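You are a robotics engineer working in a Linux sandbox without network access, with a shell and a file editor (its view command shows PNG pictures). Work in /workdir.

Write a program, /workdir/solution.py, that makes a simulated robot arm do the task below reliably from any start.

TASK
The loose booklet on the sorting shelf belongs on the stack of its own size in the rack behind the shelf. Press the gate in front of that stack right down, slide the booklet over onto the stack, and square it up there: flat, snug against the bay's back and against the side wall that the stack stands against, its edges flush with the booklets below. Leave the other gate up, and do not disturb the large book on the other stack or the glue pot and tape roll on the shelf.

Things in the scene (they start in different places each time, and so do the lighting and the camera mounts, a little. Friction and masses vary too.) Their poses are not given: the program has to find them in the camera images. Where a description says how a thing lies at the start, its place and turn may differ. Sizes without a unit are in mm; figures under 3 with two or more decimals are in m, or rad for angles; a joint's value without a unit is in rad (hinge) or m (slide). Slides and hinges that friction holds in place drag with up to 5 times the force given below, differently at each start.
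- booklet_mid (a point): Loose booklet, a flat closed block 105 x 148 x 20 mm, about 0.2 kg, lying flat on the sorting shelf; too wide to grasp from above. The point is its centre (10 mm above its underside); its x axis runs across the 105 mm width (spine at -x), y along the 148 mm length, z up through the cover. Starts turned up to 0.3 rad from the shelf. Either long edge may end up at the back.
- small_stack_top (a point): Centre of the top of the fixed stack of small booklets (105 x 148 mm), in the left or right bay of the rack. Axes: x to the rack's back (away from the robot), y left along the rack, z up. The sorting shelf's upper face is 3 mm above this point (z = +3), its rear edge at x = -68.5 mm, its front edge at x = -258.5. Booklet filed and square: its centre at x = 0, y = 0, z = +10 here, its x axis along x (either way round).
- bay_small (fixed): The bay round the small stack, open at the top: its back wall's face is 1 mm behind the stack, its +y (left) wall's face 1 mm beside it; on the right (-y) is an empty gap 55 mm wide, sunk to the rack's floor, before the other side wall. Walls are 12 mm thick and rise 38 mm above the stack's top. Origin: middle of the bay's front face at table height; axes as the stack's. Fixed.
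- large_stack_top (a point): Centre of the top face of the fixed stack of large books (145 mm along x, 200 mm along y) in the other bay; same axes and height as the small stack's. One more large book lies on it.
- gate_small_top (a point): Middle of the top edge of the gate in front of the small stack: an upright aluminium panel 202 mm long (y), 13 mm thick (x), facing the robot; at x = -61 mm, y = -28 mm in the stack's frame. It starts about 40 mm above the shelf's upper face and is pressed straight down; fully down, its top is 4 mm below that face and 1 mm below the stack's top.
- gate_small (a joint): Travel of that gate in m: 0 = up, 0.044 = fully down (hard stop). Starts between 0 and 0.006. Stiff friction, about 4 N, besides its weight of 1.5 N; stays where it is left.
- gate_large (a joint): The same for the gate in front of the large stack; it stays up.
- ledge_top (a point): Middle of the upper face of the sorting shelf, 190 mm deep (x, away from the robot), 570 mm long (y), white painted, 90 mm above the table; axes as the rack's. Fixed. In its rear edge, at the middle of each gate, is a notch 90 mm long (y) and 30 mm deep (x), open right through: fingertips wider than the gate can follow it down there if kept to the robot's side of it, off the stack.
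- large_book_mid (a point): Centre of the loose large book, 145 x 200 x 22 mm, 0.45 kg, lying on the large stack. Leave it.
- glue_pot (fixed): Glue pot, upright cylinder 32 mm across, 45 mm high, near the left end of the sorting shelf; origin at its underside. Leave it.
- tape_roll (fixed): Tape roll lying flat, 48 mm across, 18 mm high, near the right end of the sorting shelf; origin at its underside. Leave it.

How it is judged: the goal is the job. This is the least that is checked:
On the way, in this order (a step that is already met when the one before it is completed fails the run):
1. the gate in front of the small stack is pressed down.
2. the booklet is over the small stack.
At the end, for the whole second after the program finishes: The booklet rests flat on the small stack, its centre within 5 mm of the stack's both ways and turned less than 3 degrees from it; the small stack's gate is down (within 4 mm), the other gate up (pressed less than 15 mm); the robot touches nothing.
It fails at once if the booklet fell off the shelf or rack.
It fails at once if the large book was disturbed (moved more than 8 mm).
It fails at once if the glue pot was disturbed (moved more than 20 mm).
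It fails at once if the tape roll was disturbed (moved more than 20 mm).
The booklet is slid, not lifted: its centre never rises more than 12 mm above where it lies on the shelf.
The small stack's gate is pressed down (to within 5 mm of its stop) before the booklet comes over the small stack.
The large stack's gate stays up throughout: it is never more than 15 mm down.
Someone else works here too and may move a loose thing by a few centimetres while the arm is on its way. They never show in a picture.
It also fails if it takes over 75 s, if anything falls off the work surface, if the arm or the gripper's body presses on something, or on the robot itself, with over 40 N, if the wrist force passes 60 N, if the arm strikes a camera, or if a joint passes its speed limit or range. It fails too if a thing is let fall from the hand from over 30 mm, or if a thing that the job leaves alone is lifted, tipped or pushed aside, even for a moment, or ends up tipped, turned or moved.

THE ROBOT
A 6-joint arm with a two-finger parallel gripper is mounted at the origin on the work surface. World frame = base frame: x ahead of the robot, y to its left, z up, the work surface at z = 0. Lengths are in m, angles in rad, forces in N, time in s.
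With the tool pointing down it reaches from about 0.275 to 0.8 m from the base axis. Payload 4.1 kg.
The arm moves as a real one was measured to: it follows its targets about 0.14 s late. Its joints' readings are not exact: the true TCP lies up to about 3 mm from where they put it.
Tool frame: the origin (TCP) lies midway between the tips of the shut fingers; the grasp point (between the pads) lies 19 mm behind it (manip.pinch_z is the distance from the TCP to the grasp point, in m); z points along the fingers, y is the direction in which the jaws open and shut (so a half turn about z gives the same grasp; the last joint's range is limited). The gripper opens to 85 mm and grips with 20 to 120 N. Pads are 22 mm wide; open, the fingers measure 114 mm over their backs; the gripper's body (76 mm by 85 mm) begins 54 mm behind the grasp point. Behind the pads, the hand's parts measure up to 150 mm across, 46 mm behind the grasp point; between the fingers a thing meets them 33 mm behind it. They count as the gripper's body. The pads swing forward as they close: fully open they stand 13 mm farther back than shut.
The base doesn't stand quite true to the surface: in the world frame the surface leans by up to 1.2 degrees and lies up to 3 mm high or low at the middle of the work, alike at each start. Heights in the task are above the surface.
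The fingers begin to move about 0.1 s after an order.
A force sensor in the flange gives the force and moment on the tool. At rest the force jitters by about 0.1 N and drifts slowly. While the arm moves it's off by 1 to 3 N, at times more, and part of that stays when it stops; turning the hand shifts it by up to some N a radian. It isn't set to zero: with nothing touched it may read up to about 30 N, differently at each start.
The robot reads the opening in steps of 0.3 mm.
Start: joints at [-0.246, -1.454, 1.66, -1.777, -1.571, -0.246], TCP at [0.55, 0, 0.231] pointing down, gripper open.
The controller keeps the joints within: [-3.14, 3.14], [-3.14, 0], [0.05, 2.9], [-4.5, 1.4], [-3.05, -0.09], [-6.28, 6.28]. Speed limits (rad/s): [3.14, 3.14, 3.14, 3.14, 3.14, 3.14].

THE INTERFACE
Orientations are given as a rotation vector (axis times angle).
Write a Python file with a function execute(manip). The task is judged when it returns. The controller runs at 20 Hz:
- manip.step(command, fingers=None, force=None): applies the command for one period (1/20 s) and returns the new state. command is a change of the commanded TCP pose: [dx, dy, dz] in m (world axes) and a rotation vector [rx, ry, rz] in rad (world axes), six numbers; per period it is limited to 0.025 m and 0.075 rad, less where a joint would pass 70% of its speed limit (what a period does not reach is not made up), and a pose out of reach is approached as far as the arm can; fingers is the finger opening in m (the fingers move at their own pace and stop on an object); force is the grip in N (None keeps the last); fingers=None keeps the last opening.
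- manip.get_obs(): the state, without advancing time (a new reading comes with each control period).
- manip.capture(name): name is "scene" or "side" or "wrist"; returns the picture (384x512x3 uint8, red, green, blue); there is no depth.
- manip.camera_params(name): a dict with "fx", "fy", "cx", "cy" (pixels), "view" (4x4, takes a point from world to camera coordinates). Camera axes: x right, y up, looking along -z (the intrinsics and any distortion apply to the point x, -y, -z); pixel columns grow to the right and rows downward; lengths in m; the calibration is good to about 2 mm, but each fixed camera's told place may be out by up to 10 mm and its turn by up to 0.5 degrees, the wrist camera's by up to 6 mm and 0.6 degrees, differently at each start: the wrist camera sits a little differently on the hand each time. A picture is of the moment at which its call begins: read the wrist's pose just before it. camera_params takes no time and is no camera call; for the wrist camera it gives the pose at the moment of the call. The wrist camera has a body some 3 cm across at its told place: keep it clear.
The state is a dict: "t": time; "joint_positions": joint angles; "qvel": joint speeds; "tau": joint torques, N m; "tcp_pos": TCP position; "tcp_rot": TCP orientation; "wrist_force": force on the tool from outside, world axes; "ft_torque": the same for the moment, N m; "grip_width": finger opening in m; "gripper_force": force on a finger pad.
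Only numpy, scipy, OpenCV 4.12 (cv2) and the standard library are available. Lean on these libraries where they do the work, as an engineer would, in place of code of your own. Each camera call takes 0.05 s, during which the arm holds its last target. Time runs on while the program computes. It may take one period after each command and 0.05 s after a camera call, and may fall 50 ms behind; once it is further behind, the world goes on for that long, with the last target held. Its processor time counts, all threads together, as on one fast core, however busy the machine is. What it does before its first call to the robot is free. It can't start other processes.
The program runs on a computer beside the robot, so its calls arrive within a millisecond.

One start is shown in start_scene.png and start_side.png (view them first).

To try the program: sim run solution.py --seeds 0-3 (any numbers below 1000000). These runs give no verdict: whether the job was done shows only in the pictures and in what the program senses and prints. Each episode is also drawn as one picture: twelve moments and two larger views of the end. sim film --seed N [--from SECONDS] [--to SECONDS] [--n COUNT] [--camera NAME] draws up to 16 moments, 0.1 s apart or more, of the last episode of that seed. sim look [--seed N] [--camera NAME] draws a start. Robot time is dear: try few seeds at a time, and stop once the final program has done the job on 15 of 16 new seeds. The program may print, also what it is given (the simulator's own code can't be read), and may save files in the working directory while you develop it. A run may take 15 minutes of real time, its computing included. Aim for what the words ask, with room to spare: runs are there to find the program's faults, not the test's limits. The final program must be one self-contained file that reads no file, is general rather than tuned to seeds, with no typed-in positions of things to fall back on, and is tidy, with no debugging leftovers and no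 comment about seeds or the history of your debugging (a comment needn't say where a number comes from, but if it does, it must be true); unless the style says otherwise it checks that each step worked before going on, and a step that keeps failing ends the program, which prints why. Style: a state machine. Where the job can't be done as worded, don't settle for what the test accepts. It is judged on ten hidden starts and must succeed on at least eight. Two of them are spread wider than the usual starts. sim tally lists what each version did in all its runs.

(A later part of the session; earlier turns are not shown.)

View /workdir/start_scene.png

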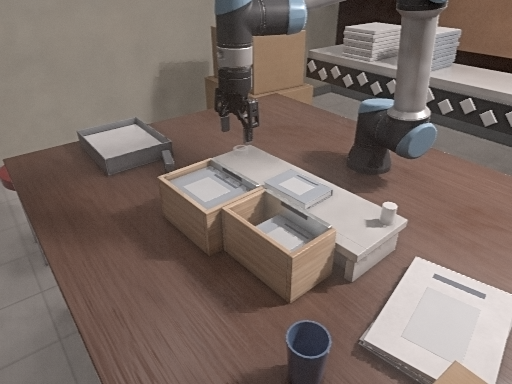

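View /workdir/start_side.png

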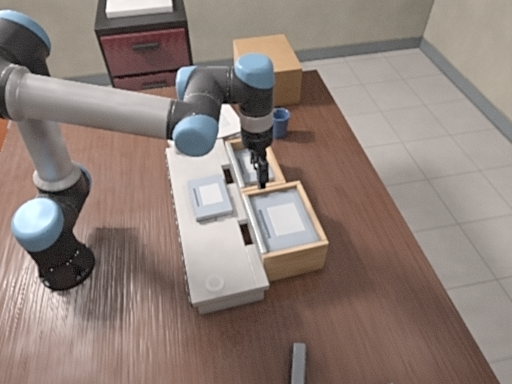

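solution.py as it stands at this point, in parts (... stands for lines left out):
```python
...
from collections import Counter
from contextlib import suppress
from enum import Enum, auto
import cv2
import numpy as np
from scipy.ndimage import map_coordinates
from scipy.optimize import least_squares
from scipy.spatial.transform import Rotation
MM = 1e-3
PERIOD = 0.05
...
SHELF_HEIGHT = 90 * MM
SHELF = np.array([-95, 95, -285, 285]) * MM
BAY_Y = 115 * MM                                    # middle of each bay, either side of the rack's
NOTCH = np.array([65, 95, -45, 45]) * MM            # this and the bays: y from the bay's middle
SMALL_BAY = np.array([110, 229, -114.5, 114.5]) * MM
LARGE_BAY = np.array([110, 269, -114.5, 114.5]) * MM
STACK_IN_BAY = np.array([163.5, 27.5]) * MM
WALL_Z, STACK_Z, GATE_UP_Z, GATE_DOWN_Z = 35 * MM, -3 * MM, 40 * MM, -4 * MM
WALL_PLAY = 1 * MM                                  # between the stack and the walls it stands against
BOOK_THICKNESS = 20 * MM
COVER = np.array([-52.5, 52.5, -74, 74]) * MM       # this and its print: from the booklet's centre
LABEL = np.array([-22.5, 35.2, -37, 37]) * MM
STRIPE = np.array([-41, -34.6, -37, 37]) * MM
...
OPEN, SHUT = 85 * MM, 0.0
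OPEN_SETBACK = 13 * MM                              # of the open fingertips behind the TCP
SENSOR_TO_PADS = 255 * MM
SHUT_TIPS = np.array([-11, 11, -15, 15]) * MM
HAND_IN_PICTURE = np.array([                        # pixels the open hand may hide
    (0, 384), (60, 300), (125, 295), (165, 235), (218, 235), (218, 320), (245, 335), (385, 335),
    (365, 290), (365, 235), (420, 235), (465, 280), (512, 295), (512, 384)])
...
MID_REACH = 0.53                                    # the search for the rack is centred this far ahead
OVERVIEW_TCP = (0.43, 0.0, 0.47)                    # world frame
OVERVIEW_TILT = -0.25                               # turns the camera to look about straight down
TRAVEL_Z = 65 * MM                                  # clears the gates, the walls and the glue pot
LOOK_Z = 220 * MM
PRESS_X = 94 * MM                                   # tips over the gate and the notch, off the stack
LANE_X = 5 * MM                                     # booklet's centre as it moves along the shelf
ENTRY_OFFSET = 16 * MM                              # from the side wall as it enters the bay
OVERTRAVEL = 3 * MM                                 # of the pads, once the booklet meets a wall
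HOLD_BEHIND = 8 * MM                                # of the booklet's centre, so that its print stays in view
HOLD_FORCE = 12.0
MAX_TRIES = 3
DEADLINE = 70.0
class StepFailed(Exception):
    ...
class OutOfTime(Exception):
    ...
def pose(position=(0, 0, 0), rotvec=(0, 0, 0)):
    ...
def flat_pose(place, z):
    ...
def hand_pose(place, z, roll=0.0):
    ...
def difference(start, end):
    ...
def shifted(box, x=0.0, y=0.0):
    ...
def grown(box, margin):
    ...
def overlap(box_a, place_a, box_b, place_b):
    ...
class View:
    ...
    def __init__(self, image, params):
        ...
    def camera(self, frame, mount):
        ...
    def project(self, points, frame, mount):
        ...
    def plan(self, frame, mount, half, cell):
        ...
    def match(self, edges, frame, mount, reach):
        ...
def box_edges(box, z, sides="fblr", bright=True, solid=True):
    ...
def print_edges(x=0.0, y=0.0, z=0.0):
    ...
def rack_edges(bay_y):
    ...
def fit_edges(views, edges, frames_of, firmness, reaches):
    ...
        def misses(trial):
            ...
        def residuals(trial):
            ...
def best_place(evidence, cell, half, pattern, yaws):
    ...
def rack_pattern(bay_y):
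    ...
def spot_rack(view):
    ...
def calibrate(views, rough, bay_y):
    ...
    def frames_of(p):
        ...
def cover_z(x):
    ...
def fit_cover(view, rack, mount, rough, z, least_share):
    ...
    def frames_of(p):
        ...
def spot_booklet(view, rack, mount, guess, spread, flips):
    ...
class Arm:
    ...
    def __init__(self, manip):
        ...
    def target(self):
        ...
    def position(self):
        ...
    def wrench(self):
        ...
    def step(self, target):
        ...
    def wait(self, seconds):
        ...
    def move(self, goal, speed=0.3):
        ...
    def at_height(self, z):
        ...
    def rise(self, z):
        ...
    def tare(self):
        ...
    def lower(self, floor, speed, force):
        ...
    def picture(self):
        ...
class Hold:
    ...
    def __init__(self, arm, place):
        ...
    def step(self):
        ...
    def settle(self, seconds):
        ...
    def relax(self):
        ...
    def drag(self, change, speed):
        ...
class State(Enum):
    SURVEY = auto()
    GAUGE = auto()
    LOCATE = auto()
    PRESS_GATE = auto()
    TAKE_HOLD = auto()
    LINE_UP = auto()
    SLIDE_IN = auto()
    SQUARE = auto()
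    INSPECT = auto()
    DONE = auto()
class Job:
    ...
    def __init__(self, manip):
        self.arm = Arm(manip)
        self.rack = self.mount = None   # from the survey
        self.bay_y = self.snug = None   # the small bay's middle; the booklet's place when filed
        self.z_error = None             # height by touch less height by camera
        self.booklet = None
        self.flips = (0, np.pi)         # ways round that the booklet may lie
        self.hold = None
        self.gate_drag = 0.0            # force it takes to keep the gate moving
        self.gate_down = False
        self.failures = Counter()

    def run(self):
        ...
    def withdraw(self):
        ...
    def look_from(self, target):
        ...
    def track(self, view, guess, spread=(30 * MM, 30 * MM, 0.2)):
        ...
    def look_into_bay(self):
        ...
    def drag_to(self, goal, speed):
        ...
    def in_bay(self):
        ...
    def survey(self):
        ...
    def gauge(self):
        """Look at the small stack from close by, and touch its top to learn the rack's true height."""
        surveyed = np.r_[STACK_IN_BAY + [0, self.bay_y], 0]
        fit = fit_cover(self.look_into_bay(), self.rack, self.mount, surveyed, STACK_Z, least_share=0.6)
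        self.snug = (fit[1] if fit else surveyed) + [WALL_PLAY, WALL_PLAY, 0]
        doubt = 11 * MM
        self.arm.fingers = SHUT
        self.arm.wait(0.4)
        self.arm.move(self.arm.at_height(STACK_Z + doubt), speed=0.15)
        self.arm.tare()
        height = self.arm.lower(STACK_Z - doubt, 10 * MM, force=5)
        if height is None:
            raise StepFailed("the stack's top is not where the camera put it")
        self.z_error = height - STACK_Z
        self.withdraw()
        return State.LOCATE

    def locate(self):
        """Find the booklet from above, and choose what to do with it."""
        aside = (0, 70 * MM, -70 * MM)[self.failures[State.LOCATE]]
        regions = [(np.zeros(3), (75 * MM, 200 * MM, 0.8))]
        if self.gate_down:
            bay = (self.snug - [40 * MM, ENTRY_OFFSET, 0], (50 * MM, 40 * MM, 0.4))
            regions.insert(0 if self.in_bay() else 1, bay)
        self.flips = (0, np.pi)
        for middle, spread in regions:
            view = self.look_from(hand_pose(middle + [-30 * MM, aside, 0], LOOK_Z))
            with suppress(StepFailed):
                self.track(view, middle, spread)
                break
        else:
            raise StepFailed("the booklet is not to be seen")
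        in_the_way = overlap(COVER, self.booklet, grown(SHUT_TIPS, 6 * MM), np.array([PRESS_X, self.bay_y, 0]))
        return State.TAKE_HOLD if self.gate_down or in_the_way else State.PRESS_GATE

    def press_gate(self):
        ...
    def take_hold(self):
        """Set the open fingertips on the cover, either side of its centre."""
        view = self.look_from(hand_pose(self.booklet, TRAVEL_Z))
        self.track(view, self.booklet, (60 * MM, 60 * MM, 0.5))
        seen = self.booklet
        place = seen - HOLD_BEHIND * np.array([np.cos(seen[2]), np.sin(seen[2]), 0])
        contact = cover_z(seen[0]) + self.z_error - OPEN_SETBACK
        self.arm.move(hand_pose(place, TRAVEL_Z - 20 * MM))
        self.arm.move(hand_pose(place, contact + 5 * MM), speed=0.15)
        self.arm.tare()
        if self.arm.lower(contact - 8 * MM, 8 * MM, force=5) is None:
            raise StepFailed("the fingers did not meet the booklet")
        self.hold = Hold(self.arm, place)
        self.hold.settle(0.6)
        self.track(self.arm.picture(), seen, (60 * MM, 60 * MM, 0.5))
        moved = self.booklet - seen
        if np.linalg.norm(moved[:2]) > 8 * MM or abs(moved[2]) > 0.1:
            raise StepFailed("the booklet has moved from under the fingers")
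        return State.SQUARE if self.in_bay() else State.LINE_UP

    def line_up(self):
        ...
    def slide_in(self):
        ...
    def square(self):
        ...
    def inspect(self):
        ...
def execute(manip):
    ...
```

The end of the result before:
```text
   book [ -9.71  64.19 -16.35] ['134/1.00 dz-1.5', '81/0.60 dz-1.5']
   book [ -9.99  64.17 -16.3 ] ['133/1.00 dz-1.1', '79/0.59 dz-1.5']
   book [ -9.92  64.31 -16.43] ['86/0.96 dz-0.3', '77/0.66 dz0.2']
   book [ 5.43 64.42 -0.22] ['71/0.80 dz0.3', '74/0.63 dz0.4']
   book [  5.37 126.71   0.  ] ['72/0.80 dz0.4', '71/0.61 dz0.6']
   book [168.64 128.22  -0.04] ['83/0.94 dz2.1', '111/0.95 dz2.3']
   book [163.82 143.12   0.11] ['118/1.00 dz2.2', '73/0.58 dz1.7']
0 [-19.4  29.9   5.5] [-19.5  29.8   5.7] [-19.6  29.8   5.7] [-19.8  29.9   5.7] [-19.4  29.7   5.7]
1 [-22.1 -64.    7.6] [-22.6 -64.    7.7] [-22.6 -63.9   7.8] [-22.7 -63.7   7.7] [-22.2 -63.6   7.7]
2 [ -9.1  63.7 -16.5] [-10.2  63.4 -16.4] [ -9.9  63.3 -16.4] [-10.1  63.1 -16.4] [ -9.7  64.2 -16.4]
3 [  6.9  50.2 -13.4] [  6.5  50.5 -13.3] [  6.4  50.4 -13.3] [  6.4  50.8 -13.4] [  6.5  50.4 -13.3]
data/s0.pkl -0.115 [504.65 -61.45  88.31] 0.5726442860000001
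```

```bash
cd /workdir; python3 - <<'E'
s=open('solution.py').read()
a='''        self.flips = (0, np.pi)
        for middle'''
assert a in s
s=s.replace(a,'        for middle')
open('solution.py','w').write(s)
E
cat > hA.py <<'E'

_gauge=Job.gauge;_ov=overlap
def _g(self):
    _gauge(self);self.locate();self.take_hold()
    self.drag_to(np.array([28*MM,self.bay_y-10*MM,0.12]),50*MM);self.withdraw();_J['lie']=1
    print('--- planted');return State.LOCATE
def overlap(*a):
    if _J.pop('lie',0): return False
    return _ov(*a)
Job.gauge=_g
E
sed -i 's/28\*MM/33*MM/' hA.py
cat > hB.py <<'E'

_tr=Job.track
def _t(self,view,guess,spread=(30*MM,30*MM,.2)):
    _tr(self,view,guess,spread)
    if spread[2]==.5 and not _J.get('done'):
        _J['done']=1;self.booklet=self.booklet+[20*MM,35*MM,.1];print('--- lied')
Job.track=_t
_sq=Job.square
def _s(self):
    if not _J.get('sq'):
        _J['sq']=1;self.booklet=self.snug;self.withdraw();print('--- skipped');return State.INSPECT
    return _sq(self)
Job.square=_s
E
cat solution.py hook.py hA.py > devA.py; cat solution.py hook.py hB.py > devB.py; sim run devA.py --seeds 4; sim run devB.py --seeds 5
```

```text
seed 4: ran (66.91 s, 0.21 s of it while the program computed)
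  peaks (forces smoothed over 0.04 s; joint_speed as a share of its limit): {'wrist_N': 34.67, 'joint_speed': 0.43}
  printed:
      0.0 s  SURVEY
       fit 4 220 0.55
       fit 4 370 0.92
       fit 12 1157 0.99
       rack [441.01 -45.55  84.01] [0.76 0.58 0.83] -0.115 mount [-0.16  2.14 -1.04] [-0.09  0.06  0.39]
      8.2 s  GAUGE
       book [-7.64 87.1  19.38] ['78/0.58 dz0.9', '134/1.00 dz0.0']
       book [-7.46 86.69 19.22] ['134/1.00 dz-0.1']
       book [-7.39 86.65 19.3 ] ['107/0.96 dz-0.2']
       book [  33.72 -126.21    7.09] ['103/0.93 dz1.0']
    --- planted
     24.7 s  LOCATE
       book [  32.99 -126.47    7.08] ['134/1.00 dz1.0']
     26.3 s  PRESS_GATE
    PRESS_GATE failed: the gate stuck 21 mm above its stop
     31.6 s  LOCATE
       book [  32.62 -126.46    7.11] ['134/1.00 dz1.0']
     33.3 s  TAKE_HOLD
       book [  33.16 -126.34    7.22] ['134/1.00 dz0.9']
       book [  33.54 -126.26    7.22] ['104/0.94 dz1.2']
     37.9 s  LINE_UP
       book [   5.91 -127.65    0.02] ['103/0.92 dz0.2']
       book [   4.59 -102.53   -0.04] ['101/0.90 dz0.2']
     41.1 s  PRESS_GATE
    gate down, -1.0 mm from the expected height of its stop
     48.5 s  TAKE_HOLD
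       book [   4.29 -102.21   -0.31] ['134/1.00 dz0.4']
       book [   4.58 -102.22   -0.2 ] ['107/0.96 dz0.1']
     52.4 s  LINE_UP
       book [   4.95 -102.32   -0.04] ['105/0.94 dz0.1']
       book [   5.06 -102.19   -0.  ] ['107/0.96 dz0.1']
     53.3 s  SLIDE_IN
       book [ 156.87 -101.72   -0.14] ['105/0.96 dz2.7']
     59.5 s  SQUARE
     64.9 s  INSPECT
       book [164.53 -85.93  -0.08] ['125/0.98 dz3.2']
    Done: the booklet lies +0.4 mm, -0.2 mm and +0.1 degrees from the corner.
       z_error 0.006441829685239684 snug [164.14 -85.77  -0.21] log 4
seed 4 drawn, picture: /workdir/pics/film_11_4.png
1 run
seed 5: ran (57.29 s, 0.19 s of it while the program computed)
  peaks (forces smoothed over 0.04 s; joint_speed as a share of its limit): {'wrist_N': 33.41, 'joint_speed': 0.43}
  printed:
      0.0 s  SURVEY
       fit 4 365 0.90
       fit 4 225 0.56
       fit 12 1047 0.95
       rack [485.1   23.78  87.6 ] [ 0.5   0.44 -2.52] 0.115 mount [ 2.16  5.44 -0.38] [-0.01  0.2  -0.31]
      8.1 s  GAUGE
     12.9 s  LOCATE
       book [-8.45 44.9   1.94] ['134/1.00 dz-1.1', '80/0.60 dz-0.9']
     14.8 s  PRESS_GATE
    gate down, -1.0 mm from the expected height of its stop
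     22.9 s  TAKE_HOLD
       book [-8.46 44.79  2.04] ['134/1.00 dz-0.7']
    --- lied
       book [-8.17 44.88  1.65] ['63/0.95 dz0.5']
    TAKE_HOLD failed: the booklet has moved from under the fingers
     27.8 s  LOCATE
       book [-8.34 45.    1.94] ['134/1.00 dz-1.1']
     29.3 s  TAKE_HOLD
       book [-8.42 44.89  2.1 ] ['134/1.00 dz-0.7']
       book [-8.2  45.07  1.9 ] ['113/0.94 dz-0.6']
     33.7 s  LINE_UP
       book [ 4.92 44.84  0.05] ['116/0.97 dz-0.4']
       book [  5.64 126.47  -0.11] ['113/0.94 dz-0.3']
     36.8 s  SLIDE_IN
       book [156.58 128.75   0.15] ['111/0.94 dz1.8']
     43.0 s  SQUARE
    --- skipped
     43.7 s  INSPECT
       book [156.88 128.65   0.15] ['132/1.00 dz2.0']
    INSPECT failed: the booklet lies -7.3 mm, -14.8 mm and +0.1 degrees from the corner
     44.3 s  LOCATE
       book [156.83 128.23   0.18] ['134/1.00 dz0.8']
     45.7 s  TAKE_HOLD
       book [156.69 128.52   0.24] ['134/1.00 dz1.9']
       book [156.66 128.74   0.21] ['112/0.93 dz1.9']
     49.9 s  SQUARE
     55.2 s  INSPECT
       book [164.13 143.23   0.11] ['128/1.00 dz2.1']
    Done: the booklet lies -0.0 mm, -0.2 mm and +0.0 degrees from the corner.
       z_error 0.0034458659716311117 snug [164.15 143.4    0.1 ] log 5
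seed 5 drawn, picture: /workdir/pics/film_12_5.png
1 run
```

```bash
cd /workdir; sed -i 's/doubt = 11 \* MM/doubt = 15 * MM/; s/contact + 5 \* MM/contact + 7 * MM/' solution.py; python3 -m pyflakes solution.py; awk 'length>120' solution.py; sed -n 1,75p solution.py; sed -n '/- motion/,$p' solution.py
```

```text
"""File the loose booklet on the stack of its own size.

The wrist camera finds the rack and the booklet. The shut fingers press the gate
down. The open fingers then bear lightly on the booklet's cover and drag it along
the shelf, over the gate and into the corner of the bay. There the pads slip on
the cover, which limits the force on the walls.

Places are in the rack frame unless said otherwise: origin at the middle of the
shelf's upper face, x to the rack's back, y left, z up. A place in the plane is
(x, y, yaw). Units are m, rad, N and s.
"""
from collections import Counter
from contextlib import suppress
from enum import Enum, auto

import cv2
import numpy as np
from scipy.ndimage import map_coordinates
from scipy.optimize import least_squares
from scipy.spatial.transform import Rotation

MM = 1e-3
PERIOD = 0.05

# Shapes. A box is (x min, x max, y min, y max).
SHELF_HEIGHT = 90 * MM
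SHELF = np.array([-95, 95, -285, 285]) * MM
BAY_Y = 115 * MM                                    # middle of each bay, either side of the rack's
NOTCH = np.array([65, 95, -45, 45]) * MM            # this and the bays: y from the bay's middle
SMALL_BAY = np.array([110, 229, -114.5, 114.5]) * MM
LARGE_BAY = np.array([110, 269, -114.5, 114.5]) * MM
STACK_IN_BAY = np.array([163.5, 27.5]) * MM
WALL_Z, STACK_Z, GATE_UP_Z, GATE_DOWN_Z = 35 * MM, -3 * MM, 40 * MM, -4 * MM
WALL_PLAY = 1 * MM                                  # between the stack and the walls it stands against
BOOK_THICKNESS = 20 * MM
COVER = np.array([-52.5, 52.5, -74, 74]) * MM       # this and its print: from the booklet's centre
LABEL = np.array([-22.5, 35.2, -37, 37]) * MM
STRIPE = np.array([-41, -34.6, -37, 37]) * MM

# The hand.
OPEN, SHUT = 85 * MM, 0.0
OPEN_SETBACK = 13 * MM                              # of the open fingertips behind the TCP
SENSOR_TO_PADS = 255 * MM
SHUT_TIPS = np.array([-11, 11, -15, 15]) * MM
HAND_IN_PICTURE = np.array([                        # pixels the open hand may hide
    (0, 384), (60, 300), (125, 295), (165, 235), (218, 235), (218, 320), (245, 335), (385, 335),
    (365, 290), (365, 235), (420, 235), (465, 280), (512, 295), (512, 384)])

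# The plan.
MID_REACH = 0.53                                    # the search for the rack is centred this far ahead
OVERVIEW_TCP = (0.43, 0.0, 0.47)                    # world frame
OVERVIEW_TILT = -0.25                               # turns the camera to look about straight down
TRAVEL_Z = 65 * MM                                  # clears the gates, the walls and the glue pot
LOOK_Z = 220 * MM
PRESS_X = 94 * MM                                   # tips over the gate and the notch, off the stack
LANE_X = 5 * MM                                     # booklet's centre as it moves along the shelf
ENTRY_OFFSET = 16 * MM                              # from the side wall as it enters the bay
OVERTRAVEL = 3 * MM                                 # of the pads, once the booklet meets a wall
HOLD_BEHIND = 8 * MM                                # of the booklet's centre, so that its print stays in view
HOLD_FORCE = 12.0
MAX_TRIES = 3
DEADLINE = 70.0


class StepFailed(Exception):
    """A step did not have the effect it should."""


class OutOfTime(Exception):
    """The time for the job is used up."""


# ---------------------------------------------------------------- geometry

def pose(position=(0, 0, 0), rotvec=(0, 0, 0)):
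# ---------------------------------------------------------------- motion

class Arm:
    """Moves the hand and reads the wrist. Poses and forces are in `frame`."""

    def __init__(self, manip):
        self.manip = manip
        self.obs = manip.get_obs()
        self.frame = np.eye(4)
        self.commanded = pose(self.obs["tcp_pos"], self.obs["tcp_rot"])
        self.fingers = OPEN
        self.deadline = DEADLINE
        self.bias = np.zeros((2, 3))

    @property
    def target(self):
        return np.linalg.inv(self.frame) @ self.commanded

    @property
    def position(self):
        return (self.obs["tcp_pos"] - self.frame[:3, 3]) @ self.frame[:3, :3]

    @property
    def wrench(self):
        """Force and moment on the tool since the last tare."""
        return (np.array([self.obs["wrist_force"], self.obs["ft_torque"]]) - self.bias) @ self.frame[:3, :3]

    def step(self, target):
        if self.obs["t"] > self.deadline:
            raise OutOfTime
        goal = self.frame @ target
        self.obs = self.manip.step(np.concatenate(difference(self.commanded, goal)), fingers=self.fingers, force=80)
        self.commanded = goal

    def wait(self, seconds):
        for _ in range(round(seconds / PERIOD)):
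            self.step(self.target)

    def move(self, goal, speed=0.3):
        """A smooth, straight move through free space."""
        start = self.target
        shift, turn = difference(start, goal)
        seconds = max(np.linalg.norm(shift) / speed, np.linalg.norm(turn) / 1.3) * np.pi / 2 + 0.2
        for angle in np.linspace(0, np.pi, int(seconds / PERIOD) + 1)[1:]:
            share = (1 - np.cos(angle)) / 2
            between = pose(start[:3, 3] + share * shift, share * turn)
            between[:3, :3] = between[:3, :3] @ start[:3, :3]
            self.step(between)

    def at_height(self, z):
        target = self.target
        target[2, 3] = z
        return target

    def rise(self, z):
        if self.target[2, 3] < z:
            self.move(self.at_height(z), speed=0.2)

    def tare(self):
        self.wait(0.25)
        readings = []
        for _ in range(3):
            self.wait(PERIOD)
            readings.append([self.obs["wrist_force"], self.obs["ft_torque"]])
        self.bias = np.mean(readings, axis=0)

    def lower(self, floor, speed, force):
        """Go down to `floor`; if something resists with `force`, stop there and return the height."""
        lag = 0
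        while lag < 3:
            if self.wrench[0, 2] > force:
                height = self.position[2]
                self.step(self.at_height(height - force / 20 * MM))
                return height
            z = max(self.target[2, 3] - speed * PERIOD, floor)
            lag += z == floor
            self.step(self.at_height(z))
        return None

    def picture(self):
        params = self.manip.camera_params("wrist")
        return View(self.manip.capture("wrist"), params)


class Hold:
    """The open fingertips bearing on the booklet's cover, steadily and both alike."""

    def __init__(self, arm, place):
        self.arm = arm
        self.place = np.array(place, float)
        self.z = arm.target[2, 3]
        self.roll = 0.0

    def step(self):
        """One period of force control; returns the force on the cover."""
        force, moment = self.arm.wrench
        moment_at_pads = moment - np.cross([0, 0, -SENSOR_TO_PADS], force)
        imbalance = moment_at_pads[:2] @ [np.cos(self.place[2]), np.sin(self.place[2])]
        self.roll = np.clip(self.roll + 0.0012 * imbalance, -0.025, 0.025)
        self.z += 0.012 * MM * (force[2] - HOLD_FORCE)
        self.arm.step(hand_pose(self.place, self.z, self.roll))
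        return force[2]

    def settle(self, seconds):
        for _ in range(round(seconds / PERIOD)):
            self.step()

    def relax(self):
        """Give way sideways, so that the booklet no longer bears on a wall."""
        for _ in range(round(0.5 / PERIOD)):
            self.place[:2] += 0.025 * MM * self.arm.wrench[0, :2]
            self.step()

    def drag(self, change, speed):
        """Move the pads by `change` in the plane, slowing whenever they bear too lightly."""
        start = self.place.copy()
        length = max(np.linalg.norm(change[:2]), abs(change[2]) * COVER[3] * 1.5)
        done, pace, light = 0.0, 0.0, 0
        while done < length:
            force = self.step()
            light = light + 1 if force < HOLD_FORCE / 3 else 0
            if light * PERIOD > 1.2:
                raise StepFailed("the fingers lost the booklet's cover")
            firm = np.clip(3 * force / HOLD_FORCE - 1, 0, 1)
            pace = min(pace + 0.15 * PERIOD, speed * firm, np.sqrt(0.2 * (length - done)))
            done = min(done + pace * PERIOD, length)
            self.place = start + np.asarray(change) * done / length
        self.settle(0.3)


# ---------------------------------------------------------------- the job

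class State(Enum):
    SURVEY = auto()
    GAUGE = auto()
    LOCATE = auto()
    PRESS_GATE = auto()
    TAKE_HOLD = auto()
    LINE_UP = auto()
    SLIDE_IN = auto()
    SQUARE = auto()
    INSPECT = auto()
    DONE = auto()


class Job:
    """The state machine. Each state's method checks its own result and returns the next state."""

    def __init__(self, manip):
        self.arm = Arm(manip)
        self.rack = self.mount = None   # from the survey
        self.bay_y = self.snug = None   # the small bay's middle; the booklet's place when filed
        self.z_error = None             # height by touch less height by camera
        self.booklet = None
        self.flips = (0, np.pi)         # ways round that the booklet may lie
        self.hold = None
        self.gate_drag = 0.0            # force it takes to keep the gate moving
        self.gate_down = False
        self.failures = Counter()

    def run(self):
        # For each state: its action, and the state to go on from if it fails.
        table = {
            State.SURVEY: (self.survey, State.SURVEY),
            State.GAUGE: (self.gauge, State.SURVEY),
            State.LOCATE: (self.locate, State.LOCATE),
            State.PRESS_GATE: (self.press_gate, State.LOCATE),
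            State.TAKE_HOLD: (self.take_hold, State.LOCATE),
            State.LINE_UP: (self.line_up, State.LOCATE),
            State.SLIDE_IN: (self.slide_in, State.LOCATE),
            State.SQUARE: (self.square, State.LOCATE),
            State.INSPECT: (self.inspect, State.LOCATE),
        }
        state = State.SURVEY
        try:
            while state is not State.DONE:
                action, fallback = table[state]
                print(f"{self.arm.obs['t']:5.1f} s  {state.name}")
                try:
                    state = action()
                except StepFailed as reason:
                    print(f"{state.name} failed: {reason}")
                    self.withdraw()
                    self.failures[state] += 1
                    if self.failures[state] == MAX_TRIES:
                        print(f"Giving up: {state.name} failed {MAX_TRIES} times.")
                        return
                    state = fallback
        except OutOfTime:
            print(f"Giving up: out of time in {state.name}.")
            self.arm.deadline = np.inf
            self.withdraw()

    # ---- helpers

    def withdraw(self):
        self.hold = None
        self.arm.rise(TRAVEL_Z)
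        self.arm.fingers = OPEN

    def look_from(self, target):
        self.arm.fingers = OPEN
        self.arm.move(target)
        self.arm.wait(0.35)
        return self.arm.picture()

    def track(self, view, guess, spread=(30 * MM, 30 * MM, 0.2)):
        self.booklet, flip = spot_booklet(view, self.rack, self.mount, guess, np.array(spread), self.flips)
        self.flips = (flip,)

    def look_into_bay(self):
        return self.look_from(hand_pose((STACK_IN_BAY[0] - 20 * MM, self.bay_y, 0), TRAVEL_Z))

    def drag_to(self, goal, speed):
        """Drag the booklet towards `goal`, see where it went, and return what is left."""
        self.hold.drag(goal - self.booklet, speed)
        self.booklet = np.array(goal)
        self.track(self.arm.picture(), self.booklet)
        return goal - self.booklet

    def in_bay(self):
        return self.booklet[0] > SHELF[1] + COVER[1]

    # ---- states

    def survey(self):
        """Find the rack and the small bay, and calibrate the wrist camera on them."""
        self.arm.frame = np.eye(4)
        aside = (0, 70 * MM, -50 * MM)[self.failures[State.SURVEY]]
        overview = pose(np.add(OVERVIEW_TCP, (aside, 0, 0)), (0, OVERVIEW_TILT, 0)) @ hand_pose((0, 0, 0), 0)
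        views = [self.look_from(overview)]
        rough, self.bay_y = spot_rack(views[0])
        side = np.sign(self.bay_y)
        for place in ((0.07, -side * 0.01, side * 0.9), (0.07, side * 0.12, -side * 0.9), (0.06, side * 0.07, 0)):
            views.append(self.look_from(rough @ hand_pose(place, LOOK_Z)))
        self.rack, self.mount = calibrate(views, rough, self.bay_y)
        self.arm.frame = self.rack
        return State.GAUGE

    def gauge(self):
        """Look at the small stack from close by, and touch its top to learn the rack's true height."""
        surveyed = np.r_[STACK_IN_BAY + [0, self.bay_y], 0]
        fit = fit_cover(self.look_into_bay(), self.rack, self.mount, surveyed, STACK_Z, least_share=0.6)
        self.snug = (fit[1] if fit else surveyed) + [WALL_PLAY, WALL_PLAY, 0]
        doubt = 15 * MM
        self.arm.fingers = SHUT
        self.arm.wait(0.4)
        self.arm.move(self.arm.at_height(STACK_Z + doubt), speed=0.15)
        self.arm.tare()
        height = self.arm.lower(STACK_Z - doubt, 10 * MM, force=5)
        if height is None:
            raise StepFailed("the stack's top is not where the camera put it")
        self.z_error = height - STACK_Z
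        self.withdraw()
        return State.LOCATE

    def locate(self):
        """Find the booklet from above, and choose what to do with it."""
        aside = (0, 70 * MM, -70 * MM)[self.failures[State.LOCATE]]
        regions = [(np.zeros(3), (75 * MM, 200 * MM, 0.8))]
        if self.gate_down:
            bay = (self.snug - [40 * MM, ENTRY_OFFSET, 0], (50 * MM, 40 * MM, 0.4))
            regions.insert(0 if self.in_bay() else 1, bay)
        for middle, spread in regions:
            view = self.look_from(hand_pose(middle + [-30 * MM, aside, 0], LOOK_Z))
            with suppress(StepFailed):
                self.track(view, middle, spread)
                break
        else:
            raise StepFailed("the booklet is not to be seen")
        in_the_way = overlap(COVER, self.booklet, grown(SHUT_TIPS, 6 * MM), np.array([PRESS_X, self.bay_y, 0]))
        return State.TAKE_HOLD if self.gate_down or in_the_way else State.PRESS_GATE

    def press_gate(self):
        """Press the gate until it meets its stop, and check the stop's height."""
        place, stop = (PRESS_X, self.bay_y, 0), GATE_DOWN_Z + self.z_error
        self.arm.fingers = SHUT
        self.arm.move(hand_pose(place, TRAVEL_Z))
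        self.arm.move(hand_pose(place, GATE_UP_Z + self.z_error + 3 * MM), speed=0.15)
        self.arm.tare()
        height = self.arm.lower(stop + 34 * MM, 12 * MM, force=30)
        if height is None:
            self.gate_drag = max(self.gate_drag, self.arm.wrench[0, 2])
            height = self.arm.lower(stop + 2 * MM, 12 * MM, force=self.gate_drag + 9)
        if height is None:
            height = self.arm.lower(stop - 5 * MM, 4 * MM, force=self.gate_drag + 9)
        if height is None:
            raise StepFailed("the fingers did not meet the gate's stop")
        if height > stop + 2 * MM:
            raise StepFailed(f"the gate stuck {(height - stop) / MM:.0f} mm above its stop")
        print(f"gate down, {(height - stop) / MM:+.1f} mm from the expected height of its stop")
        self.gate_down = True
        self.withdraw()
        return State.TAKE_HOLD

    def take_hold(self):
        """Set the open fingertips on the cover, either side of its centre."""
        view = self.look_from(hand_pose(self.booklet, TRAVEL_Z))
        self.track(view, self.booklet, (60 * MM, 60 * MM, 0.5))
        seen = self.booklet
        place = seen - HOLD_BEHIND * np.array([np.cos(seen[2]), np.sin(seen[2]), 0])
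        contact = cover_z(seen[0]) + self.z_error - OPEN_SETBACK
        self.arm.move(hand_pose(place, TRAVEL_Z - 20 * MM))
        self.arm.move(hand_pose(place, contact + 7 * MM), speed=0.15)
        self.arm.tare()
        if self.arm.lower(contact - 8 * MM, 8 * MM, force=5) is None:
            raise StepFailed("the fingers did not meet the booklet")
        self.hold = Hold(self.arm, place)
        self.hold.settle(0.6)
        self.track(self.arm.picture(), seen, (60 * MM, 60 * MM, 0.5))
        moved = self.booklet - seen
        if np.linalg.norm(moved[:2]) > 8 * MM or abs(moved[2]) > 0.1:
            raise StepFailed("the booklet has moved from under the fingers")
        return State.SQUARE if self.in_bay() else State.LINE_UP

    def line_up(self):
        """Straighten the booklet and bring it along the shelf to the front of its bay."""
        self.drag_to(np.array([LANE_X, self.booklet[1], 0]), 40 * MM)
        goal = np.array([LANE_X, self.snug[1] - ENTRY_OFFSET, 0])
        for _ in range(MAX_TRIES):
            left = self.drag_to(goal, 60 * MM)
            if np.linalg.norm(left[:2]) < 4 * MM and abs(left[2]) < 0.03:
                break
        else:
            raise StepFailed("the booklet does not follow the fingers")
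        if self.gate_down:
            return State.SLIDE_IN
        self.withdraw()
        return State.PRESS_GATE

    def slide_in(self):
        """Slide the booklet over the gate until it lies on the stack, a little short of the walls."""
        goal = self.snug - [4 * MM, ENTRY_OFFSET, 0]
        before_step = np.array([SHELF[1] + COVER[1] - 8 * MM, goal[1], 0])
        self.hold.drag(before_step - self.booklet, 40 * MM)
        self.booklet = before_step
        for _ in range(MAX_TRIES):
            left = self.drag_to(goal, 15 * MM)
            if np.linalg.norm(left[:2]) < 7 * MM and abs(left[2]) < 0.03:
                return State.SQUARE
        raise StepFailed(f"the booklet stopped {np.linalg.norm(left[:2]) / MM:.0f} mm short")

    def square(self):
        """Drag the booklet against the back wall, along it to the side wall, and to the back again."""
        dx, dy, turn = self.snug - self.booklet
        for change in ((dx + OVERTRAVEL, 0, turn), (0, dy + OVERTRAVEL, 0), (OVERTRAVEL, 0, 0)):
            self.hold.drag(change, 15 * MM)
            self.hold.relax()
        self.booklet = self.snug
        self.withdraw()
        return State.INSPECT

    def inspect(self):
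        """With the hand clear, check that the booklet lies square in the corner."""
        self.track(self.look_into_bay(), self.snug)
        dx, dy, turn = self.booklet - self.snug
        report = f"{dx / MM:+.1f} mm, {dy / MM:+.1f} mm and {np.degrees(turn):+.1f} degrees from the corner"
        if max(abs(dx), abs(dy)) > 2.5 * MM or abs(turn) > np.radians(1.5):
            raise StepFailed(f"the booklet lies {report}")
        print(f"Done: the booklet lies {report}.")
        return State.DONE


def execute(manip):
    Job(manip).run()
```

```bash
cd /workdir; sim run solution.py --seeds 100-107 | grep -vE '^ +[0-9.]+ s  [A-Z_]+$|printed'
```

```text
seed 100: ran (44.1 s, 0.2 s of it while the program computed)
  peaks (forces smoothed over 0.04 s; joint_speed as a share of its limit): {'wrist_N': 32.76, 'joint_speed': 0.43}
    gate down, -0.8 mm from the expected height of its stop
    Done: the booklet lies +0.3 mm, -0.4 mm and +0.1 degrees from the corner.
seed 101: ran (44.91 s, 0.26 s of it while the program computed)
  peaks (forces smoothed over 0.04 s; joint_speed as a share of its limit): {'wrist_N': 29.07, 'joint_speed': 0.43}
    gate down, -0.9 mm from the expected height of its stop
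    Done: the booklet lies -0.1 mm, -0.1 mm and +0.2 degrees from the corner.
seed 102: ran (45.08 s, 0.23 s of it while the program computed)
  peaks (forces smoothed over 0.04 s; joint_speed as a share of its limit): {'wrist_N': 33.24, 'joint_speed': 0.43}
    gate down, -1.0 mm from the expected height of its stop
    Done: the booklet lies +0.1 mm, -0.1 mm and -0.1 degrees from the corner.
seed 103: ran (44.58 s, 0.17 s of it while the program computed)
  peaks (forces smoothed over 0.04 s; joint_speed as a share of its limit): {'wrist_N': 33.82, 'joint_speed': 0.43}
    gate down, -0.9 mm from the expected height of its stop
    Done: the booklet lies +0.1 mm, -0.2 mm and +0.1 degrees from the corner.
seed 104: ran (44.53 s, 0.23 s of it while the program computed)
  peaks (forces smoothed over 0.04 s; joint_speed as a share of its limit): {'wrist_N': 30.57, 'joint_speed': 0.43}
    gate down, -0.9 mm from the expected height of its stop
    Done: the booklet lies +0.0 mm, -0.2 mm and +0.0 degrees from the corner.
seed 105: ran (47.48 s, 0.18 s of it while the program computed)
  peaks (forces smoothed over 0.04 s; joint_speed as a share of its limit): {'wrist_N': 29.9, 'joint_speed': 0.43}
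    gate down, -0.9 mm from the expected height of its stop
    Done: the booklet lies -0.1 mm, -0.2 mm and -0.1 degrees from the corner.
seed 106: ran (45.13 s, 0.17 s of it while the program computed)
  peaks (forces smoothed over 0.04 s; joint_speed as a share of its limit): {'wrist_N': 35.52, 'joint_speed': 0.43}
    gate down, -1.0 mm from the expected height of its stop
    Done: the booklet lies +0.2 mm, -0.2 mm and -0.0 degrees from the corner.
seed 107: ran (47.79 s, 0.24 s of it while the program computed)
  peaks (forces smoothed over 0.04 s; joint_speed as a share of its limit): {'wrist_N': 33.5, 'joint_speed': 0.43}
    gate down, -0.9 mm from the expected height of its stop
    Done: the booklet lies +0.1 mm, -0.2 mm and -0.1 degrees from the corner.
seed 100 drawn, picture: /workdir/pics/film_20_100.png
seed 101 drawn, picture: /workdir/pics/film_20_101.png
seed 102 drawn, picture: /workdir/pics/film_20_102.png
seed 103 drawn, picture: /workdir/pics/film_20_103.png
seed 104 drawn, picture: /workdir/pics/film_20_104.png
seed 105 drawn, picture: /workdir/pics/film_20_105.png
seed 106 drawn, picture: /workdir/pics/film_20_106.png
seed 107 drawn, picture: /workdir/pics/film_20_107.png
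8 run
```

```bash
cd /workdir; cat > ends.py <<'E'
import sys,cv2,numpy as np
T=[]
for f in sys.argv[1:]:
    im=cv2.imread(f);a=np.vstack([im[:225,:300],im[450:675,900:1200]]);b=im[675:1125]
    T.append(cv2.resize(np.hstack([a,b]),None,fx=.66,fy=.66,interpolation=cv2.INTER_AREA))
cv2.imwrite('m.png',np.vstack([np.hstack(T[i:i+2]) for i in range(0,len(T),2)]))
E
python3 ends.py pics/film_20_10?.png
```

View /workdir/m.png

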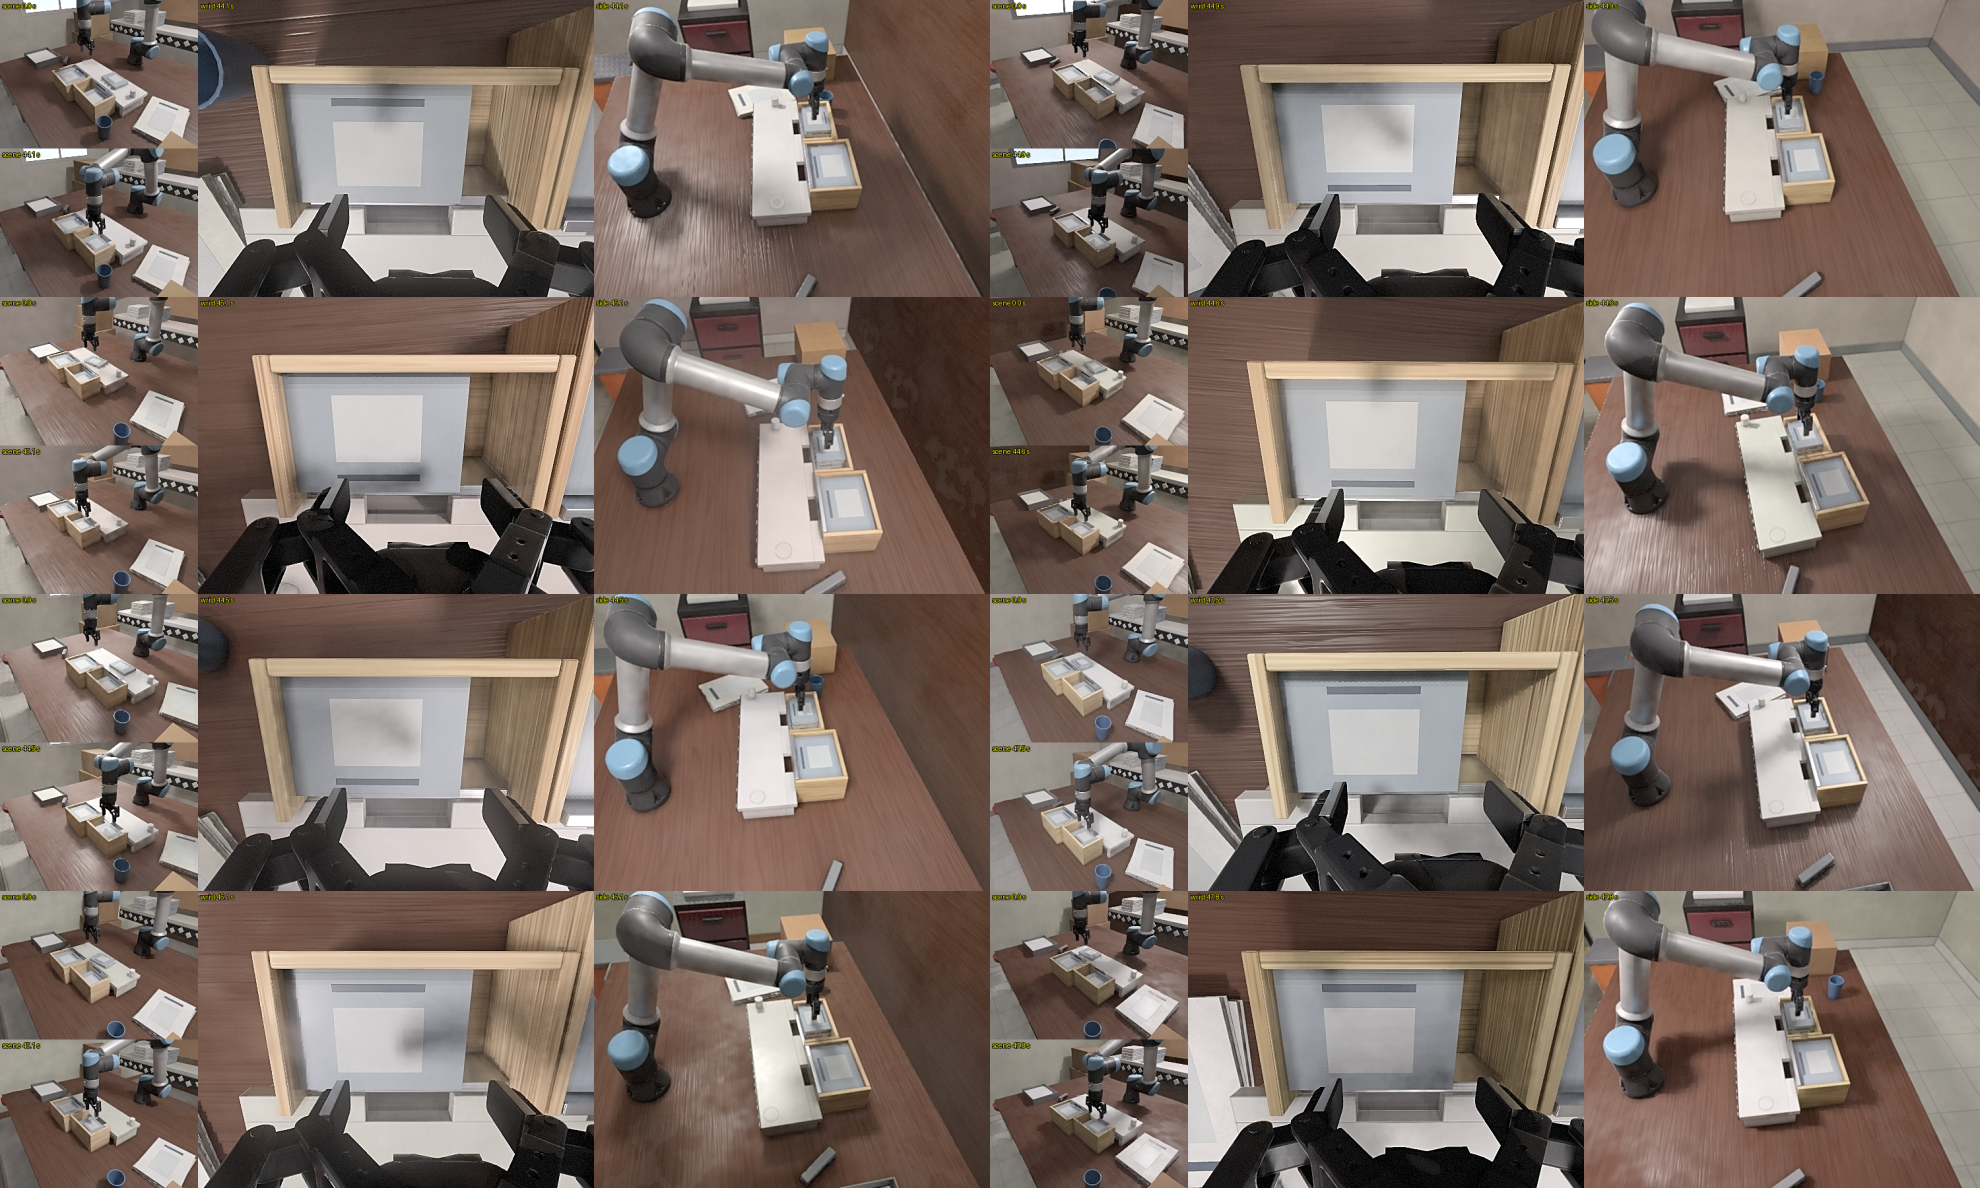

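```bash
cd /workdir; sim run solution.py --seeds 52010-52017 | grep -vE '^ +[0-9.]+ s  [A-Z_]+$|printed|drawn'; python3 ends.py pics/film_*_5201?.png
```

View /workdir/m.png

```text
seed 52010: ran (45.53 s, 0.17 s of it while the program computed)
  peaks (forces smoothed over 0.04 s; joint_speed as a share of its limit): {'wrist_N': 40.07, 'joint_speed': 0.43}
    gate down, -1.0 mm from the expected height of its stop
    Done: the booklet lies +0.1 mm, -0.1 mm and +0.1 degrees from the corner.
seed 52011: ran (45.31 s, 0.16 s of it while the program computed)
  peaks (forces smoothed over 0.04 s; joint_speed as a share of its limit): {'wrist_N': 27.92, 'joint_speed': 0.42}
    gate down, -0.9 mm from the expected height of its stop
    Done: the booklet lies -0.0 mm, -0.3 mm and -0.1 degrees from the corner.
seed 52012: ran (44.53 s, 0.08 s of it while the program computed)
  peaks (forces smoothed over 0.04 s; joint_speed as a share of its limit): {'wrist_N': 28.11, 'joint_speed': 0.43}
    gate down, -0.9 mm from the expected height of its stop
    Done: the booklet lies +0.3 mm, -0.3 mm and -0.1 degrees from the corner.
seed 52013: ran (43.59 s, 0.09 s of it while the program computed)
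  peaks (forces smoothed over 0.04 s; joint_speed as a share of its limit): {'wrist_N': 32.87, 'joint_speed': 0.43}
    gate down, -0.9 mm from the expected height of its stop
    Done: the booklet lies +0.2 mm, -0.1 mm and -0.0 degrees from the corner.
seed 52014: ran (48.48 s, 0.17 s of it while the program computed)
  peaks (forces smoothed over 0.04 s; joint_speed as a share of its limit): {'wrist_N': 42.7, 'joint_speed': 0.43}
    gate down, -0.8 mm from the expected height of its stop
    Done: the booklet lies -0.0 mm, -0.1 mm and +0.1 degrees from the corner.
seed 52015: ran (45.92 s, 0.17 s of it while the program computed)
  peaks (forces smoothed over 0.04 s; joint_speed as a share of its limit): {'wrist_N': 31.6, 'joint_speed': 0.42}
    gate down, -0.8 mm from the expected height of its stop
    Done: the booklet lies +0.0 mm, -0.2 mm and -0.0 degrees from the corner.
seed 52016: ran (46.37 s, 0.27 s of it while the program computed)
  peaks (forces smoothed over 0.04 s; joint_speed as a share of its limit): {'wrist_N': 31.77, 'joint_speed': 0.42}
    gate down, -0.9 mm from the expected height of its stop
    Done: the booklet lies -0.1 mm, -0.1 mm and -0.1 degrees from the corner.
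seed 52017: ran (44.88 s, 0.33 s of it while the program computed)
  peaks (forces smoothed over 0.04 s; joint_speed as a share of its limit): {'wrist_N': 34.72, 'joint_speed': 0.43}
    gate down, -0.8 mm from the expected height of its stop
    Done: the booklet lies +0.2 mm, -0.2 mm and -0.1 degrees from the corner.
8 run
```

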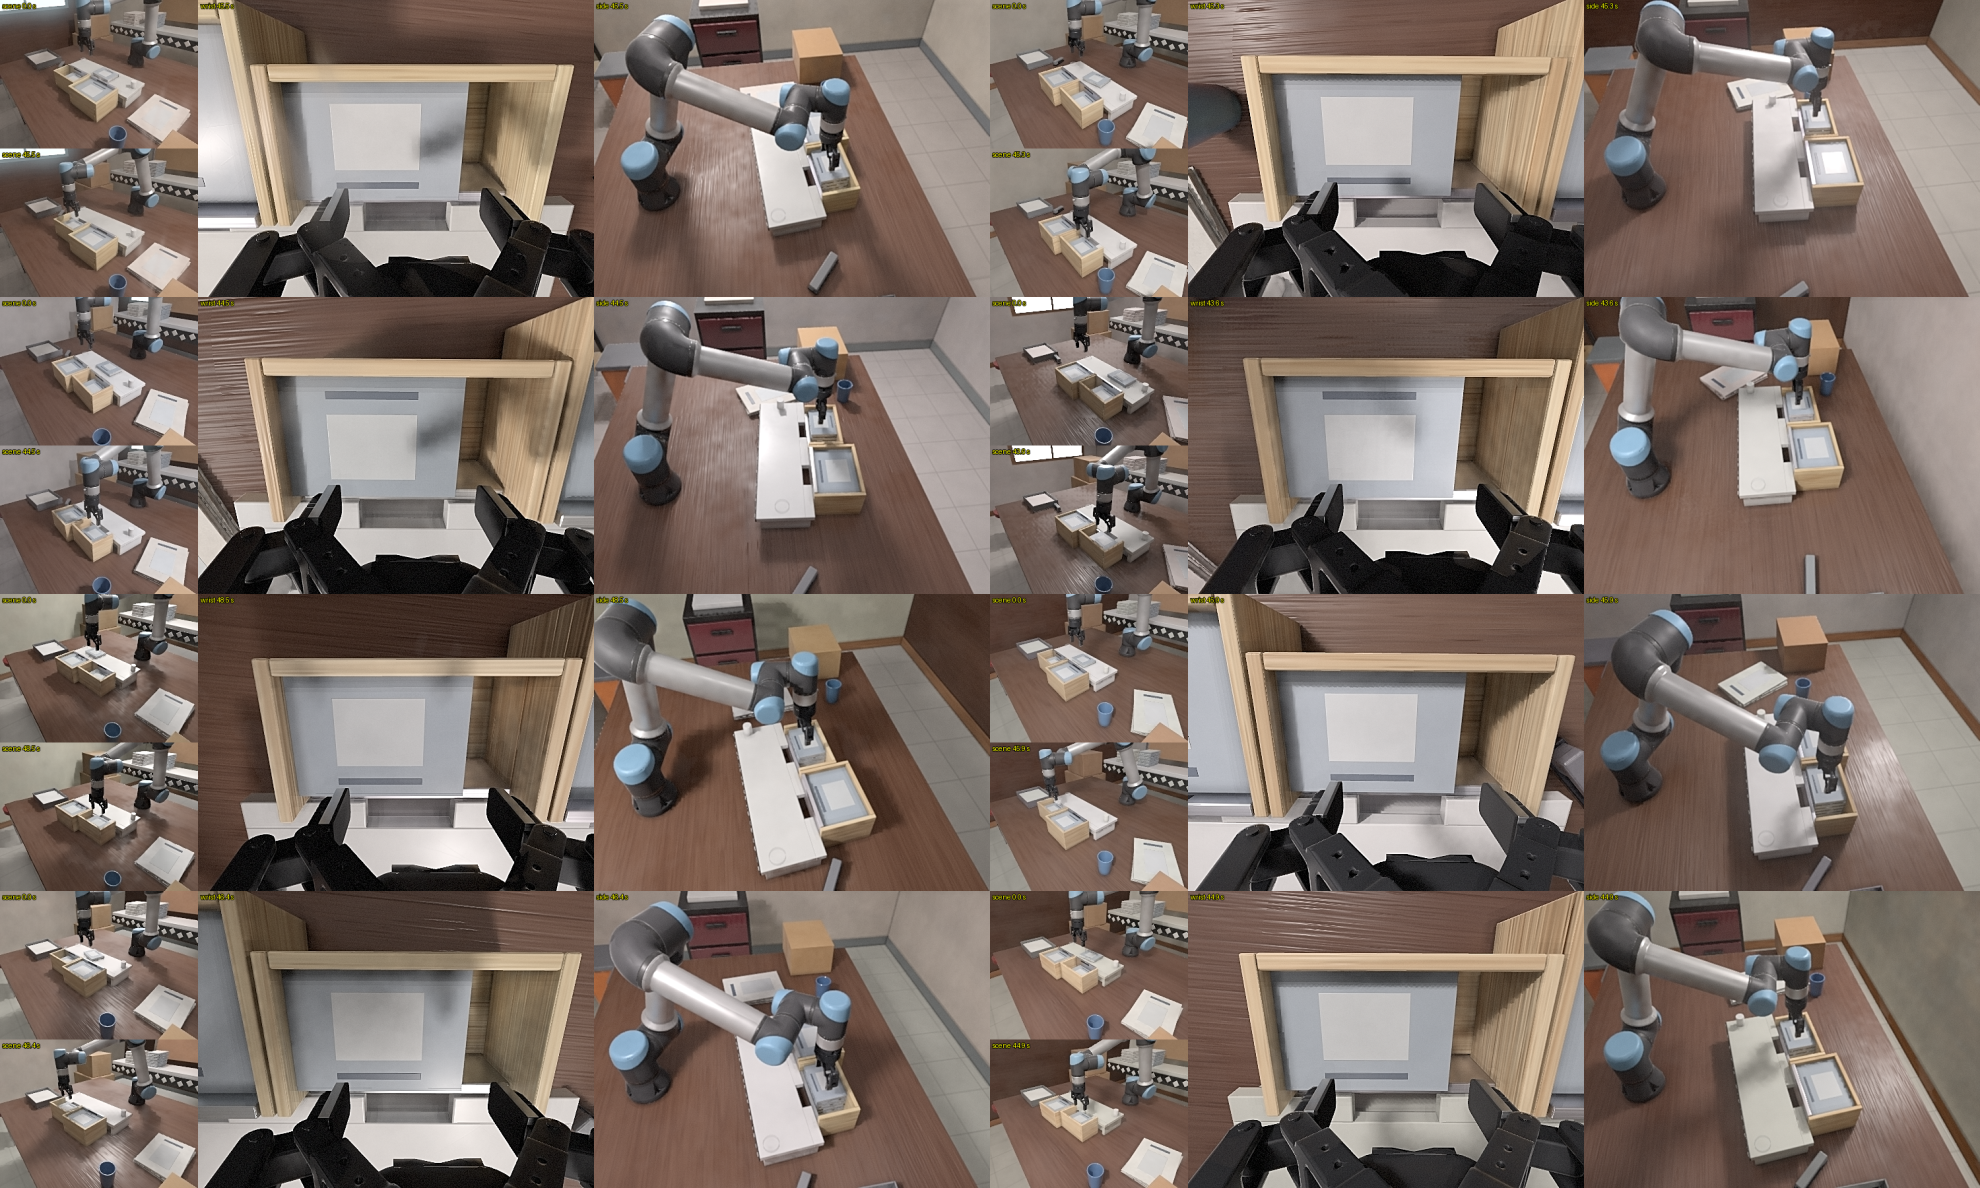

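```bash
cd /workdir; sim tally solution.py | tail -30; mkdir -p scratch; mv probe.py exp.py vis.py hook.py hA.py hB.py dev*.py t?.py mont.py ortho.py show.py ends.py m*.png data scratch/; rm -rf __pycache__; ls
```

```text
version 1, probe.py: 1 runs, on seeds 0; peak wrist force 0 N, highest fall 0 mm, largest shift of a thing to be left alone 0 mm
version 2, probe.py: 4 runs, on seeds 0-3; peak wrist force 1 N, highest fall 0 mm, largest shift of a thing to be left alone 0 mm
version 3, probe.py: 1 runs, on seeds 0; peak wrist force 39 N, highest fall 0 mm, largest shift of a thing to be left alone 0 mm
version 4, dev.py: 1 runs, on seeds 3; peak wrist force 32 N, highest fall 0 mm, largest shift of a thing to be left alone 0 mm
version 5, dev.py: 3 runs, on seeds 0-2; peak wrist force 31 N, highest fall 0 mm, largest shift of a thing to be left alone 0 mm
version 6, devA.py: 1 runs, on seeds 4; peak wrist force 35 N, highest fall 0 mm, largest shift of a thing to be left alone 0 mm
version 7, devB.py: 1 runs, on seeds 5; peak wrist force 33 N, highest fall 0 mm, largest shift of a thing to be left alone 0 mm
version 8, solution.py as it stands: 16 runs, on seeds 100-107,52010-52017; peak wrist force 43 N, highest fall 0 mm, largest shift of a thing to be left alone 0 mm
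pics
scratch
solution.py
start_scene.png
start_side.png
```

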